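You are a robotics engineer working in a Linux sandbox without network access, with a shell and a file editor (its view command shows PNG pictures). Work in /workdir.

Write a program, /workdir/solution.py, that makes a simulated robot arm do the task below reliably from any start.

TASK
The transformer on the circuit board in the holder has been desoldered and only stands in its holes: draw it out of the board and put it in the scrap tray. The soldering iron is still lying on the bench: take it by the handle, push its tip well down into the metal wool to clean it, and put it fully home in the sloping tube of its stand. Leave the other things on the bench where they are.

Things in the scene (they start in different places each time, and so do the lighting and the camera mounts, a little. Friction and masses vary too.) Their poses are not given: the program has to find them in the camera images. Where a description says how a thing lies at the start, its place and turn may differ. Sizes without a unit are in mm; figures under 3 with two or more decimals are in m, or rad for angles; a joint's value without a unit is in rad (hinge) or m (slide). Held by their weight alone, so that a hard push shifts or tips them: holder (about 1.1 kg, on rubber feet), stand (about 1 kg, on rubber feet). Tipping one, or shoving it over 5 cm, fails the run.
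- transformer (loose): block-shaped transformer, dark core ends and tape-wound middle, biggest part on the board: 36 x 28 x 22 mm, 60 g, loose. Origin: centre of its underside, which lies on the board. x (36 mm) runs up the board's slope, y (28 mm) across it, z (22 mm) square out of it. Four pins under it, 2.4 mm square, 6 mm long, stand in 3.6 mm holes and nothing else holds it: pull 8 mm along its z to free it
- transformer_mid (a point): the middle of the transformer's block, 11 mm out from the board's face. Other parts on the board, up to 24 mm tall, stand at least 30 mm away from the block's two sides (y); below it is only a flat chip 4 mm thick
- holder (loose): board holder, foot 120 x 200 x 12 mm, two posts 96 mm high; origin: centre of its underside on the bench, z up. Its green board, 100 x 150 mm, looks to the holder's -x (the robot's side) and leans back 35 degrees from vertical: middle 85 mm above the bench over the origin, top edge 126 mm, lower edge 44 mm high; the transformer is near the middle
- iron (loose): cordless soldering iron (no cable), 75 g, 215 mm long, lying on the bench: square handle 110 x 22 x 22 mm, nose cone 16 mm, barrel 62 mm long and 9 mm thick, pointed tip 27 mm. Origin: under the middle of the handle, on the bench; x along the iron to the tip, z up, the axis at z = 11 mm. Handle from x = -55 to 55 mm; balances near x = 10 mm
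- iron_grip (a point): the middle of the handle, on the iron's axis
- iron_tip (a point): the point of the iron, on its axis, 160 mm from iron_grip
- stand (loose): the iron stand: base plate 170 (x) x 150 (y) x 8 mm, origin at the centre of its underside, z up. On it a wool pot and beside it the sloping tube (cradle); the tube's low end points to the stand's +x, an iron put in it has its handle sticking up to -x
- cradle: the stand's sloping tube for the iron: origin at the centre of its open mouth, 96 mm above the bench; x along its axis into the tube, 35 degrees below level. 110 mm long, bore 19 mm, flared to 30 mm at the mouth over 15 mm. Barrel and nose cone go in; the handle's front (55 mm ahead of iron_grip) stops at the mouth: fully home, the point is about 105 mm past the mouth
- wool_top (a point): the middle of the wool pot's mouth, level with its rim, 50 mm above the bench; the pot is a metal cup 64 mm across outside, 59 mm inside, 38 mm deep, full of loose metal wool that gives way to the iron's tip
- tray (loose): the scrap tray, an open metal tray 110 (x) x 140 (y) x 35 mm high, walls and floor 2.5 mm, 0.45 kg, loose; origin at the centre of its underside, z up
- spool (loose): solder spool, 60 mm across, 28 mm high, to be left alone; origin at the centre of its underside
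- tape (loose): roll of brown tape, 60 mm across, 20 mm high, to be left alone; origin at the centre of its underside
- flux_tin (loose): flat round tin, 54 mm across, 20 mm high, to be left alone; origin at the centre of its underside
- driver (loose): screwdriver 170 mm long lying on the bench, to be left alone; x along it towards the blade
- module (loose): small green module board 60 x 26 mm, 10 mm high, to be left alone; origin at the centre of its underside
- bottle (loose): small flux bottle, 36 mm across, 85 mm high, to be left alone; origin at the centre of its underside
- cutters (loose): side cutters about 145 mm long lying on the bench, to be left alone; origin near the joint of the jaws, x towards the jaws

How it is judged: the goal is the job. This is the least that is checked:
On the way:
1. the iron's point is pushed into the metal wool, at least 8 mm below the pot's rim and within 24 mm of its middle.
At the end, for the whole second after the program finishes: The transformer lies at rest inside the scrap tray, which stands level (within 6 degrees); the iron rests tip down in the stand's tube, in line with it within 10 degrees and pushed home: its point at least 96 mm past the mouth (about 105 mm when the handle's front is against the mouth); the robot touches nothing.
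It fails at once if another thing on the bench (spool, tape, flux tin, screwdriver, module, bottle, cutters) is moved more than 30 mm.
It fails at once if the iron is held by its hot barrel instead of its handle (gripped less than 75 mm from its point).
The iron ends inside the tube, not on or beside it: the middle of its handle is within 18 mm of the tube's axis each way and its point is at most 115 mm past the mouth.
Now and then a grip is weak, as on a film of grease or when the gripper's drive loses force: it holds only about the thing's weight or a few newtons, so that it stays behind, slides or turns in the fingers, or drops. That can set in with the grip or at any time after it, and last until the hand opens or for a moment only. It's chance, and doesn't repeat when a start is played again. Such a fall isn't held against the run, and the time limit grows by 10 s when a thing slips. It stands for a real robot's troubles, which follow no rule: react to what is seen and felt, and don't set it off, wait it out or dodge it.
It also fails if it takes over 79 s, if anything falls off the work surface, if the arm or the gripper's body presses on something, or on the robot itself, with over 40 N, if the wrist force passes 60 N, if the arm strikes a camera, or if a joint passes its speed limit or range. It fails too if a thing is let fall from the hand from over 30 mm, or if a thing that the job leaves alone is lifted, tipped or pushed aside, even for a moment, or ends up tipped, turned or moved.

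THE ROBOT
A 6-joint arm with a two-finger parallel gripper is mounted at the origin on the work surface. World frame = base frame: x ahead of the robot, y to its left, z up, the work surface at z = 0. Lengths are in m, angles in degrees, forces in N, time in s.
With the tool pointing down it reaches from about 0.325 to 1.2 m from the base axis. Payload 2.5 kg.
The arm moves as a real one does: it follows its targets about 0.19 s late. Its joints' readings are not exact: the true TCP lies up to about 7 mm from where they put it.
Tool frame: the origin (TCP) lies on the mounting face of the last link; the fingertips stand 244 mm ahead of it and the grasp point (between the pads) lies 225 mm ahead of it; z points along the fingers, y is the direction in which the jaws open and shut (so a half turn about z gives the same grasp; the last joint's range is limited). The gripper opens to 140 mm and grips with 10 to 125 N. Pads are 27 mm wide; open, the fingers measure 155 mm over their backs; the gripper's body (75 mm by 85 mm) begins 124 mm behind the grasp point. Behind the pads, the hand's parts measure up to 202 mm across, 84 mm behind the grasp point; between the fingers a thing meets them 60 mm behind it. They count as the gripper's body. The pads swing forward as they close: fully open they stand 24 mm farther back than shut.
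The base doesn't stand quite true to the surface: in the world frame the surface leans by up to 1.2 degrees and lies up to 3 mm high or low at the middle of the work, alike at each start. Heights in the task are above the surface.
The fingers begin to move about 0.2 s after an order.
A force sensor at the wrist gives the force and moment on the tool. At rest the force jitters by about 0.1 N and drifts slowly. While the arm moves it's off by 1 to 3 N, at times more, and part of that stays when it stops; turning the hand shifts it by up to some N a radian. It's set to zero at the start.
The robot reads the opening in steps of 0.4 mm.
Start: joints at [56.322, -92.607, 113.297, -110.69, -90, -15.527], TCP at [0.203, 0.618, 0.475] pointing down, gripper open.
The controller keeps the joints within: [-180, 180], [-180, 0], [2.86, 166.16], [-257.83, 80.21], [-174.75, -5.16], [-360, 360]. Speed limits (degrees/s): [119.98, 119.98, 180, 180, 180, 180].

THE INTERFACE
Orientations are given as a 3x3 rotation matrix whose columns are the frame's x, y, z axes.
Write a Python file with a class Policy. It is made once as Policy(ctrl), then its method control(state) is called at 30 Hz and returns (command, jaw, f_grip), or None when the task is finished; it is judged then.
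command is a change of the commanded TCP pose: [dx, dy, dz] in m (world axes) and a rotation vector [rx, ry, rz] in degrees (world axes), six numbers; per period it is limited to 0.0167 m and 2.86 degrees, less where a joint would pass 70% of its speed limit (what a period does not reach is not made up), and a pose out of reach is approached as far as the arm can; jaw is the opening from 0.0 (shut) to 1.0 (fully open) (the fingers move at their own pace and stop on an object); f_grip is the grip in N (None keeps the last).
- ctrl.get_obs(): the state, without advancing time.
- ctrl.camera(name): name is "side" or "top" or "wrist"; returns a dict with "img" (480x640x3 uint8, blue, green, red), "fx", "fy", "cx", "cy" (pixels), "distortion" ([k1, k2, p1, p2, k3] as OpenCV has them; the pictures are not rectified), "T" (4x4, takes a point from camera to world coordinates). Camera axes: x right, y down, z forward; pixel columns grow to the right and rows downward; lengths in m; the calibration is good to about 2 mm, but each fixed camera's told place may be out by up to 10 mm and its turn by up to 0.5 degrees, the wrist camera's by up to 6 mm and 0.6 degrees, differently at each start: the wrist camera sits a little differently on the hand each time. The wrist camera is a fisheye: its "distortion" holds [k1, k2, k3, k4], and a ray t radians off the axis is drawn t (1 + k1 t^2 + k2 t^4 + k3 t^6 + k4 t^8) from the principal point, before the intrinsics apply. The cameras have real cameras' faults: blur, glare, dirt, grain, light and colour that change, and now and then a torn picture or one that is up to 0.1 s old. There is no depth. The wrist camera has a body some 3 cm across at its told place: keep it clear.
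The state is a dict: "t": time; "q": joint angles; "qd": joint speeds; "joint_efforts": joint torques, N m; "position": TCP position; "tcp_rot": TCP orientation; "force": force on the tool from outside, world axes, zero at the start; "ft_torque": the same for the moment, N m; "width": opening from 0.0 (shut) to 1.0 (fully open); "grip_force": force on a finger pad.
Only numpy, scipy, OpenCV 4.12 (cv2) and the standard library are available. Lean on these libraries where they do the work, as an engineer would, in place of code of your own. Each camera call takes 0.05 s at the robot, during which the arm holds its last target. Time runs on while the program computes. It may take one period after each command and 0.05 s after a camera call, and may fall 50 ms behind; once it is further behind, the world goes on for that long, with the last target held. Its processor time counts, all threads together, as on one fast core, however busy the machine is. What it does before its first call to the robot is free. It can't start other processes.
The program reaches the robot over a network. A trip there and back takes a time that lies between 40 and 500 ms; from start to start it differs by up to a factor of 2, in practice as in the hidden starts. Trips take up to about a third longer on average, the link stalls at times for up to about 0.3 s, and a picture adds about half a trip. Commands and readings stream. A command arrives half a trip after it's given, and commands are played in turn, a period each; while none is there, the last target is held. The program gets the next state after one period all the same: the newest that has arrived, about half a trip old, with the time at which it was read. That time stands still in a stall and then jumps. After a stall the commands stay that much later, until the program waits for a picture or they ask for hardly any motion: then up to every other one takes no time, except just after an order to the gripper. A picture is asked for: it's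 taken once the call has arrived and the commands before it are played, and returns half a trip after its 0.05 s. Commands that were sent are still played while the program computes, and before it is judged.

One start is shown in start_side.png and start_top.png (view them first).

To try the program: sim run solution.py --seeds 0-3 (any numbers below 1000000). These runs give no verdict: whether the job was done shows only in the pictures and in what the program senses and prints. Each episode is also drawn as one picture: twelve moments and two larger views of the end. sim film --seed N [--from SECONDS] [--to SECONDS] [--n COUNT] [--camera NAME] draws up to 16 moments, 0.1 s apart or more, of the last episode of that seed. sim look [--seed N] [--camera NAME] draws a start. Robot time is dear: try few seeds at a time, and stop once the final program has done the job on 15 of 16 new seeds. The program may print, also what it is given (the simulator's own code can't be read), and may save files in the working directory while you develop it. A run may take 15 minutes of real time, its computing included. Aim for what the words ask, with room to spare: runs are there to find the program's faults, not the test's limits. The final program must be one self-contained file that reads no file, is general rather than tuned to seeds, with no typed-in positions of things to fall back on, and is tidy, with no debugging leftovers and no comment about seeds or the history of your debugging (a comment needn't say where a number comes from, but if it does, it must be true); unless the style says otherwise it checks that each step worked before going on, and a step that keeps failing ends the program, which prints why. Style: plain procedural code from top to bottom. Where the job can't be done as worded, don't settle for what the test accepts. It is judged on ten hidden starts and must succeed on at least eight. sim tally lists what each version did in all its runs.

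View /workdir/start_side.png

View /workdir/start_top.png

```bash
cd /workdir; ls -la; sim --help; sim run --help; sim look --help; sim film --help; nproc; python3 -V; python3 -c "import scipy,numpy;print(scipy.__version__,numpy.__version__)"
```

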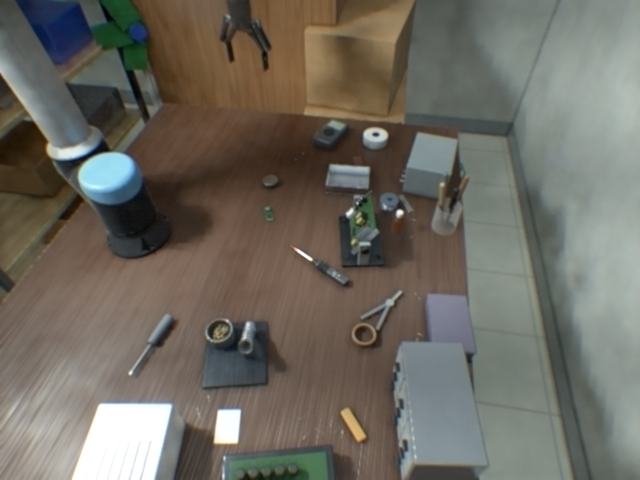

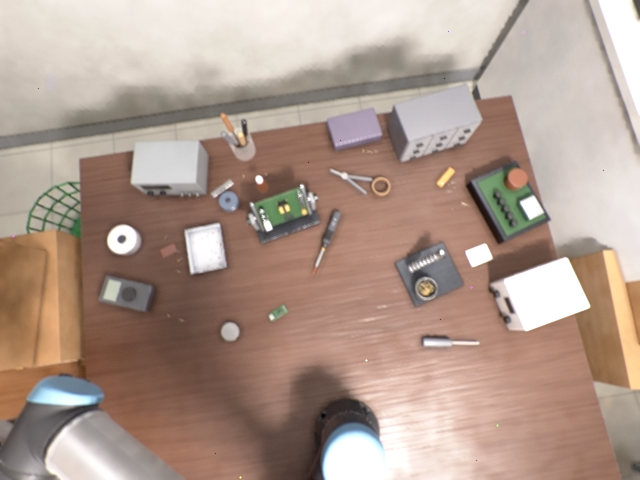

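```text
total 700
drwxr-xr-x  3 agent agent   4096 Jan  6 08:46 .
drwxr-xr-x 23 root  root    4096 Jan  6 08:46 ..
drwxr-xr-x  2 agent agent   4096 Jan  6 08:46 pics
-rw-r--r--  1 agent agent 333064 Jan  1  1970 start_side.png
-rw-r--r--  1 agent agent 367315 Jan  1  1970 start_top.png
usage: sim [-h] {run,look,film,tally} ...

positional arguments:
  {run,look,film,tally}

options:
  -h, --help            show this help message and exit
usage: sim run [-h] [--seeds SEEDS] [--film] program

positional arguments:
  program

options:
  -h, --help     show this help message and exit
  --seeds SEEDS
  --film
usage: sim look [-h] [--seed SEED] [--camera CAMERA]

options:
  -h, --help       show this help message and exit
  --seed SEED
  --camera CAMERA
usage: sim film [-h] [--seed SEED] [--from START] [--to STOP] [--n N]
                [--camera CAMERA]

options:
  -h, --help       show this help message and exit
  --seed SEED
  --from START
  --to STOP
  --n N
  --camera CAMERA
4
Python 3.13.15
1.16.1 2.3.5
```

```bash
cd /workdir; for s in 1 2 3; do sim look --seed $s; done; sim look --seed 1 --camera wrist; ls pics; sim tally
```

```text
picture: /workdir/pics/look_1.png
picture: /workdir/pics/look_2.png
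picture: /workdir/pics/look_3.png
picture: /workdir/pics/look_4.png
look_1.png
look_2.png
look_3.png
look_4.png
no runs yet
```

View /workdir/pics/look_1.png

View /workdir/pics/look_2.png

View /workdir/pics/look_3.png

View /workdir/pics/look_4.png

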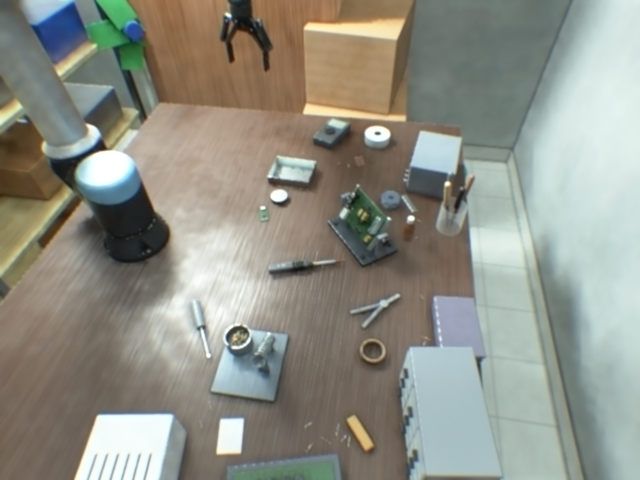

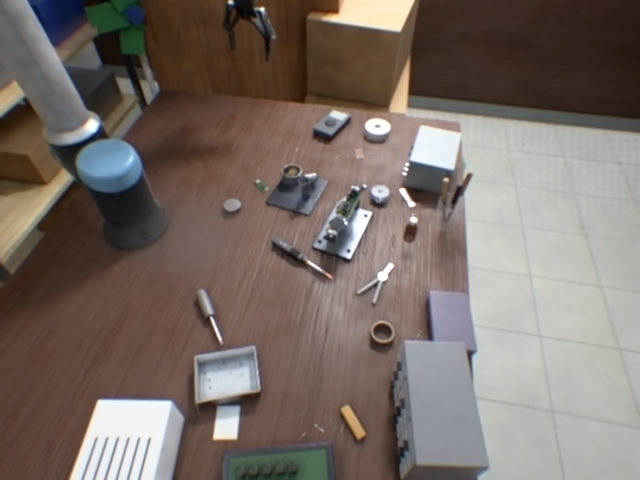

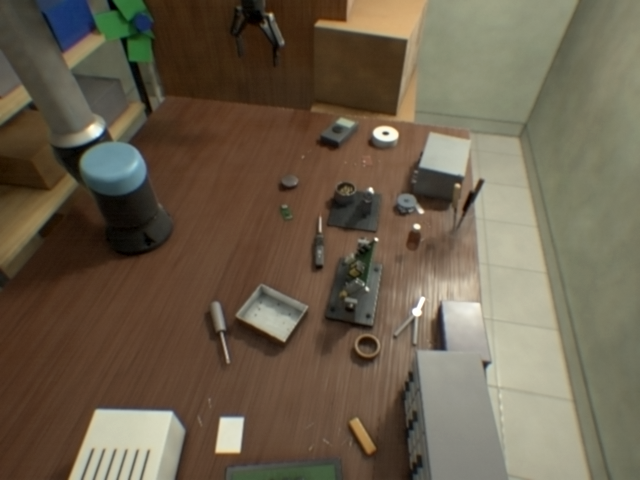

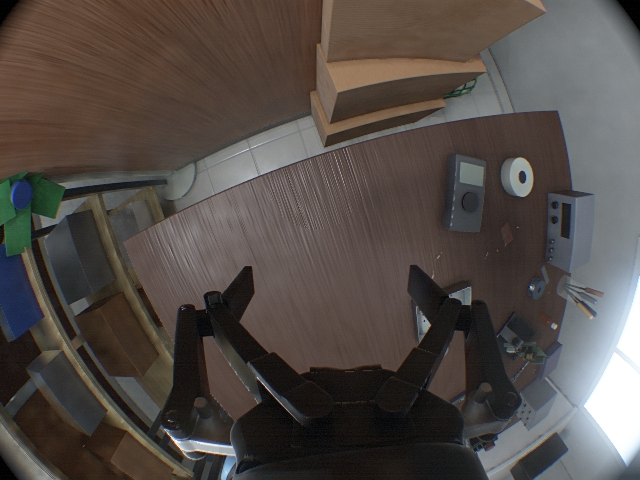

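```bash
mkdir -p /workdir/dev /workdir/data; cd /workdir; cat > dev/grab0.py <<'E'
import numpy as np, pickle, time, os
class Policy:
    def __init__(s, ctrl):
        s.c=ctrl
    def control(s, st):
        d={'st':st}
        for n in ('top','side','wrist'):
            t=s.c.get_obs()['t']
            d[n]=s.c.camera(n)
            print(n,t,s.c.get_obs()['t'])
        np.set_printoptions(precision=4,suppress=True)
        print(st)
        for n in ('top','side','wrist'):
            print(n,{k:v for k,v in d[n].items() if k!='img'})
        T=np.eye(4);T[:3,:3]=st['tcp_rot'];T[:3,3]=st['position']
        print(np.linalg.inv(T)@d['wrist']['T'])
        pickle.dump(d,open('/workdir/data/s_%d.pkl'%time.time_ns(),'wb'))
        return None
E
sim run dev/grab0.py --seeds 0-1; ls data pics
```

```text
seed 0: ran (1.92 s)
  peaks (forces smoothed over 0.04 s; joint_speed as a share of its limit): {'wrist_N': 0.03, 'joint_speed': 0.0}
  printed:
    top 0.0 0.1583
    side 0.1583 0.3667
    wrist 0.3667 0.575
    {'t': 0.0, 'q': array([  56.3206,  -92.6078,  113.2988, -110.6893,  -90.0002,  -15.5301]), 'qd': array([ 0.0487, -0.0289, -0.1084, -0.0373, -0.0898,  0.0082]), 'joint_efforts': array([ -0.164 , -40.5375, -44.7326,  -4.2681,  -0.0248,   0.0018]), 'position': array([0.2025, 0.6176, 0.4751]), 'tcp_rot': array([[ 0.3115,  0.9502, -0.    ],
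           [ 0.9502, -0.3115, -0.    ],
           [-0.    , -0.    , -1.    ]]), 'force': array([0., 0., 0.]), 'ft_torque': array([-0.    , -0.0007,  0.0004]), 'grip_force': 0.0, 'width': 1.0010071428571428}
    top {'fx': 390.7, 'fy': 390.15, 'cx': 324.14, 'cy': 242.49, 'distortion': array([-0.0551,  0.0623, -0.0006,  0.0009, -0.0206]), 'T': array([[-0.0283, -0.9785,  0.2042,  0.329 ],
           [-0.9995,  0.0297,  0.004 , -0.0191],
           [-0.01  , -0.204 , -0.9789,  1.2072],
           [ 0.    ,  0.    ,  0.    ,  1.    ]])}
    side {'fx': 425.88, 'fy': 425.88, 'cx': 319.5, 'cy': 239.5, 'distortion': array([-0.05,  0.06,  0.  ,  0.  ,  0.  ]), 'T': array([[ 0.9809,  0.1428, -0.1319,  0.7086],
           [ 0.1944, -0.7169,  0.6696, -0.7715],
           [ 0.0011, -0.6824, -0.731 ,  0.9168],
           [ 0.    ,  0.    ,  0.    ,  1.    ]])}
    wrist {'fx': 247.03200000000004, 'fy': 247.12800000000004, 'cx': 319.044, 'cy': 241.42800000000003, 'distortion': array([-0.0224,  0.0043, -0.0032,  0.0003]), 'T': array([[ 0.9501, -0.3022, -0.0768,  0.2128],
           [-0.3119, -0.9208, -0.2343,  0.702 ],
           [ 0.0001,  0.2465, -0.9691,  0.4556],
           [ 0.    ,  0.    ,  0.    ,  1.    ]])}
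    [[-0.0004 -0.9691 -0.2465  0.0834]
     [ 1.     -0.0004  0.     -0.0165]
     [-0.0001 -0.2465  0.9691  0.0195]
     [ 0.      0.      0.      1.    ]]
seed 1: ran (1.83 s)
  peaks (forces smoothed over 0.04 s; joint_speed as a share of its limit): {'wrist_N': 0.03, 'joint_speed': 0.0}
  printed:
    top 0.0 0.125
    side 0.125 0.3167
    wrist 0.3167 0.4917
    {'t': 0.0, 'q': array([  56.322 ,  -92.6065,  113.2969, -110.6907,  -89.9999,  -15.5265]), 'qd': array([-0.0199,  0.0195, -0.0937, -0.0001,  0.1012,  0.0949]), 'joint_efforts': array([ -0.1631, -40.543 , -44.7306,  -4.2675,  -0.0202,   0.004 ]), 'position': array([0.2025, 0.6177, 0.4751]), 'tcp_rot': array([[ 0.3115,  0.9502,  0.    ],
           [ 0.9502, -0.3115,  0.    ],
           [ 0.    , -0.    , -1.    ]]), 'force': array([0., 0., 0.]), 'ft_torque': array([0.0076, 0.0051, 0.0029]), 'grip_force': 0.0, 'width': 1.0010071428571428}
    top {'fx': 390.7, 'fy': 390.15, 'cx': 324.14, 'cy': 242.49, 'distortion': array([-0.0551,  0.0623, -0.0006,  0.0009, -0.0206]), 'T': array([[-0.0399, -0.9764,  0.2123,  0.3066],
           [-0.999 ,  0.0431,  0.0108, -0.0072],
           [-0.0197, -0.2117, -0.9771,  1.2253],
           [ 0.    ,  0.    ,  0.    ,  1.    ]])}
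    side {'fx': 425.88, 'fy': 425.88, 'cx': 319.5, 'cy': 239.5, 'distortion': array([-0.05,  0.06,  0.  ,  0.  ,  0.  ]), 'T': array([[ 0.9857,  0.108 , -0.1296,  0.7083],
           [ 0.167 , -0.7325,  0.6599, -0.7577],
           [-0.0236, -0.6721, -0.7401,  0.9318],
           [ 0.    ,  0.    ,  0.    ,  1.    ]])}
    wrist {'fx': 247.03200000000004, 'fy': 247.12800000000004, 'cx': 319.044, 'cy': 241.42800000000003, 'distortion': array([-0.0224,  0.0043, -0.0032,  0.0003]), 'T': array([[ 0.9501, -0.3022, -0.0768,  0.2128],
           [-0.3119, -0.9208, -0.2343,  0.702 ],
           [ 0.0001,  0.2465, -0.9691,  0.4556],
           [ 0.    ,  0.    ,  0.    ,  1.    ]])}
    [[-0.0003 -0.9691 -0.2465  0.0834]
     [ 1.     -0.0004  0.     -0.0165]
     [-0.0001 -0.2465  0.9691  0.0195]
     [ 0.      0.      0.      1.    ]]
2 run
data:
s_1799225439751359404.pkl
s_1799225440740321091.pkl

pics:
look_1.png
look_2.png
look_3.png
look_4.png
```

```bash
cd /workdir; for s in $(seq 1 16); do sim look --seed $s --camera top; done >/tmp/o; python3 - <<'E'
import cv2,numpy as np
fs=[l.split()[1] for l in open('/tmp/o')]
ims=[cv2.resize(cv2.imread(f)[110:400,130:540],None,fx=1.2,fy=1.2,interpolation=cv2.INTER_CUBIC) for f in fs]
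cv2.imwrite('pics/m.png',np.vstack([np.hstack(ims[i:i+4]) for i in range(0,16,4)]))
def fk(q,d,a):
    al=np.radians([90,0,0,90,-90,0]);T=np.eye(4)
    for i in range(6):
        c,s=np.cos(q[i]),np.sin(q[i]);ca,sa=np.cos(al[i]),np.sin(al[i])
        T=T@np.array([[c,-s*ca,s*sa,a[i]*c],[s,c*ca,-c*sa,a[i]*s],[0,sa,ca,d[i]],[0,0,0,1]])
    return T
q=np.radians([56.322, -92.607, 113.297, -110.69, -90, -15.527])
print(fk(q,[.1807,0,0,.17415,.11985,.11655],[0,-.6127,-.57155,0,0,0]).round(4))
print(fk(q,[.1273,0,0,.163941,.1157,.0922],[0,-.612,-.5723,0,0,0]).round(4))
E
```

View /workdir/pics/m.png

```text
[[-0.9502  0.3115  0.     -0.2026]
 [ 0.3115  0.9502 -0.     -0.6181]
 [-0.     -0.     -1.      0.4743]
 [ 0.      0.      0.      1.    ]]
[[-0.9502  0.3115  0.     -0.2092]
 [ 0.3115  0.9502 -0.     -0.6096]
 [-0.     -0.     -1.      0.4443]
 [ 0.      0.      0.      1.    ]]
```

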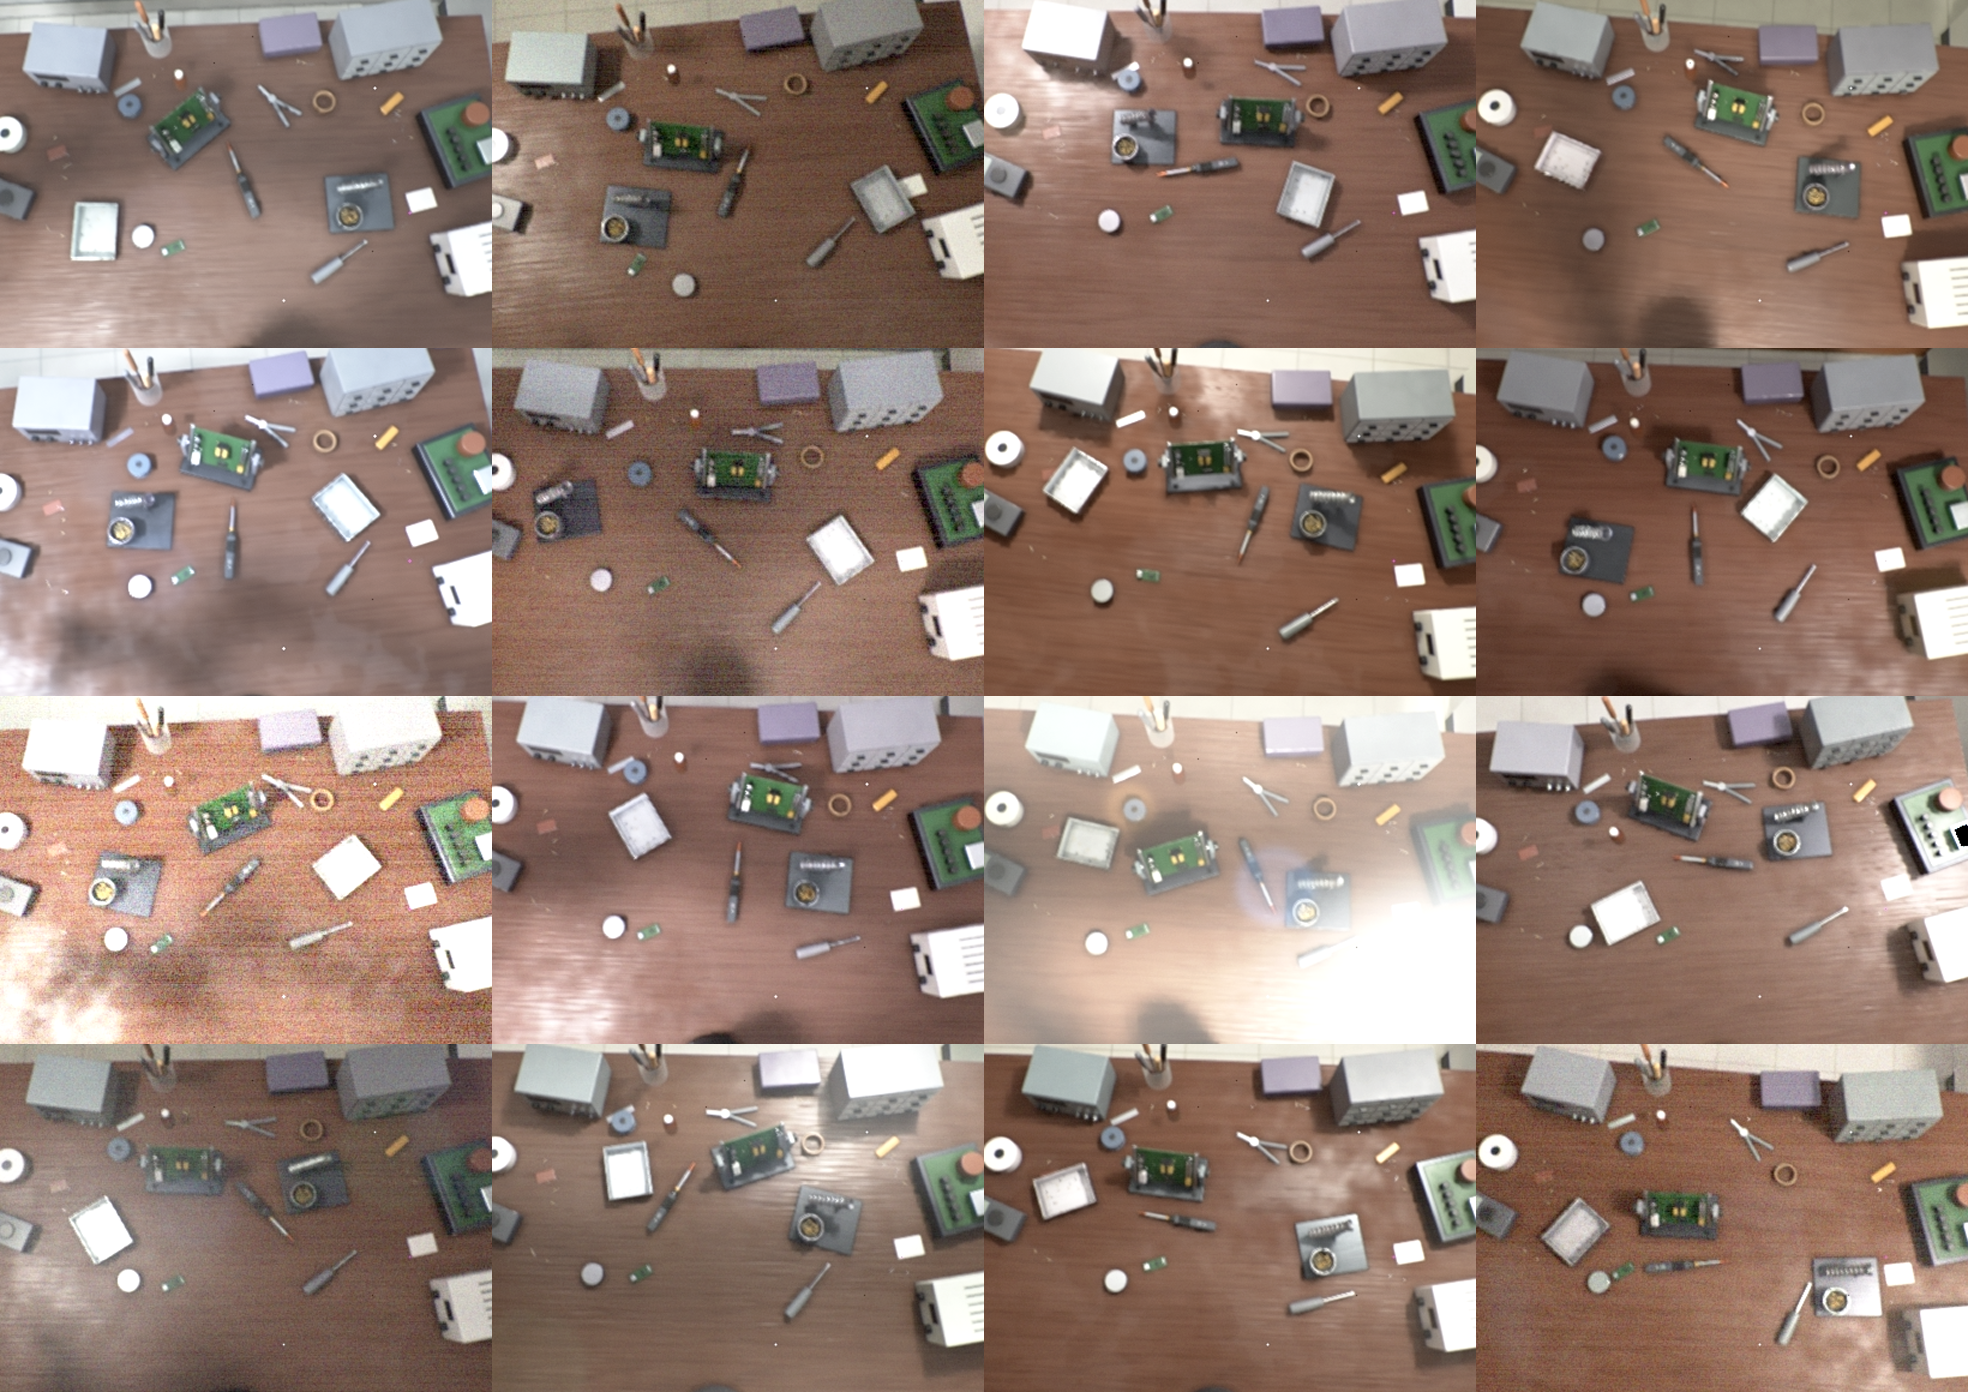

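```bash
cd /workdir; rm data/*; cat > dev/mot.txt <<'E'
import numpy as np, pickle, time, os, cv2
from scipy.spatial.transform import Rotation as Rot
def down(yaw,pitch=0):
    return Rot.from_euler('ZY',[yaw,-pitch],degrees=True).as_matrix()@np.diag([1.,-1,-1])
class Policy:
    def __init__(s, ctrl):
        s.c=ctrl; s.g=None; s.jaw=1.; s.f=40; s.D={}; s.log=[]
    def control(s, st):
        s.st=st
        if s.g is None:
            s.p=st['position'].copy(); s.R=st['tcp_rot'].copy(); s.g=s.run()
        s.log.append((st,s.p.copy(),s.R.copy()))
        c=next(s.g,None)
        if c is None:
            s.D['log']=s.log
            pickle.dump(s.D,open('/workdir/data/%s_%d.pkl'%(TAG,time.time_ns()),'wb'))
            return None
        return c,s.jaw,s.f
    def move(s,p,R,v=.4,w=70):
        p0,R0=s.p.copy(),s.R.copy(); rv=Rot.from_matrix(R@R0.T).as_rotvec(degrees=True); dp=np.array(p)-p0
        n=int(30*max(1.5*np.linalg.norm(dp)/v,1.5*np.linalg.norm(rv)/w,.4))
        u=np.linspace(0,1,n+1);u=np.diff(3*u*u-2*u**3)
        for k in u:
            s.p=s.p+k*dp; s.R=Rot.from_rotvec(k*rv,degrees=True).as_matrix()@s.R
            yield np.r_[k*dp,k*rv]
    def wait(s,n):
        for i in range(n): yield np.zeros(6)
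    def snap(s,key,cam='wrist'):
        s.D[key]=s.c.camera(cam); s.D[key]['st']=s.c.get_obs()
E
(cat dev/mot.txt; cat <<'E'
    def run(s):
        s.snap('top','top');s.snap('side','side');s.snap('top2','top')
        for i,(p,y) in enumerate([((.45,.27,.42),0),((.5,-.03,.42),0),((.45,-.3,.42),0)]):
            yield from s.move(p,down(y))
            yield from s.wait(12)
            s.snap('w%d'%i)
        print(s.st['t'],s.st['position']-s.p,s.st['force'])
TAG='a'
E
) > dev/grab1.py; sim run dev/grab1.py --seeds 0-11
```

```text
seed 0: ran (7.51 s)
  peaks (forces smoothed over 0.04 s; joint_speed as a share of its limit): {'wrist_N': 1.82, 'joint_speed': 0.39}
  printed:
    5.9417 [ 4.42100383e-04  1.83083018e-03 -1.09639465e-06] [ 1.79126419 -1.79283551  0.05480752]
seed 1: ran (7.34 s)
  peaks (forces smoothed over 0.04 s; joint_speed as a share of its limit): {'wrist_N': 1.82, 'joint_speed': 0.39}
  printed:
    5.8 [ 3.90297499e-04  1.52400634e-03 -2.38122267e-05] [-1.26929718 -0.19331953 -0.03069173]
seed 2: ran (7.77 s)
  peaks (forces smoothed over 0.04 s; joint_speed as a share of its limit): {'wrist_N': 1.83, 'joint_speed': 0.39}
  printed:
    6.1333 [7.01954880e-04 2.78867773e-03 1.32627466e-05] [-0.66788269 -0.95274318 -0.00549507]
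seed 3: ran (7.59 s)
  peaks (forces smoothed over 0.04 s; joint_speed as a share of its limit): {'wrist_N': 1.82, 'joint_speed': 0.39}
  printed:
    6.0083 [ 4.62007606e-04  1.81582973e-03 -1.63623978e-05] [-0.50309274 -0.73415196 -0.61444323]
seed 4: ran (7.62 s)
  peaks (forces smoothed over 0.04 s; joint_speed as a share of its limit): {'wrist_N': 1.87, 'joint_speed': 0.39}
  printed:
    6.0083 [5.70006525e-04 2.32036999e-03 1.83201003e-05] [ 0.15340949  0.32959314 -0.16980333]
seed 5: ran (7.52 s)
  peaks (forces smoothed over 0.04 s; joint_speed as a share of its limit): {'wrist_N': 2.39, 'joint_speed': 0.39}
  printed:
    5.9417 [ 5.25406691e-04  2.17308074e-03 -1.66177727e-05] [ 0.36628474 -0.47198882 -0.25132458]
seed 6: ran (7.64 s)
  peaks (forces smoothed over 0.04 s; joint_speed as a share of its limit): {'wrist_N': 1.88, 'joint_speed': 0.39}
  printed:
    6.0417 [5.75842240e-04 2.38239209e-03 1.50508094e-05] [ 0.56102213 -1.28817369 -0.09800949]
seed 7: ran (7.42 s)
  peaks (forces smoothed over 0.04 s; joint_speed as a share of its limit): {'wrist_N': 2.74, 'joint_speed': 0.39}
  printed:
    5.8667 [ 3.96319733e-04  1.67735928e-03 -3.07846659e-05] [-0.359897   -0.84628248  0.25575634]
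seed 8: ran (7.69 s)
  peaks (forces smoothed over 0.04 s; joint_speed as a share of its limit): {'wrist_N': 1.82, 'joint_speed': 0.38}
  printed:
    6.075 [ 6.31858208e-04  2.57635217e-03 -2.79842604e-05] [-0.9397986   0.75933288 -0.27722575]
seed 9: ran (7.5 s)
  peaks (forces smoothed over 0.04 s; joint_speed as a share of its limit): {'wrist_N': 1.78, 'joint_speed': 0.39}
  printed:
    5.9333 [4.69949177e-04 1.82992747e-03 1.45376662e-05] [-0.95237647 -0.85211496  0.00335474]
seed 10: ran (7.77 s)
  peaks (forces smoothed over 0.04 s; joint_speed as a share of its limit): {'wrist_N': 1.82, 'joint_speed': 0.39}
  printed:
    6.1167 [0.00492226 0.02165877 0.00013702] [-0.68251256 -2.06430955 -1.00992236]
seed 11: ran (8.0 s)
  peaks (forces smoothed over 0.04 s; joint_speed as a share of its limit): {'wrist_N': 2.68, 'joint_speed': 0.36}
  printed:
    6.3417 [8.84124164e-04 3.62652127e-03 3.64441623e-06] [-0.40893614 -1.08583492 -0.46276157]
seed 0 drawn, picture: /workdir/pics/film_14_0.png
seed 1 drawn, picture: /workdir/pics/film_14_1.png
seed 2 drawn, picture: /workdir/pics/film_14_2.png
seed 3 drawn, picture: /workdir/pics/film_14_3.png
seed 4 drawn, picture: /workdir/pics/film_14_4.png
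seed 5 drawn, picture: /workdir/pics/film_14_5.png
seed 6 drawn, picture: /workdir/pics/film_14_6.png
seed 7 drawn, picture: /workdir/pics/film_14_7.png
seed 8 drawn, picture: /workdir/pics/film_14_8.png
seed 9 drawn, picture: /workdir/pics/film_14_9.png
seed 10 drawn, picture: /workdir/pics/film_14_10.png
seed 11 drawn, picture: /workdir/pics/film_14_11.png
12 run
```

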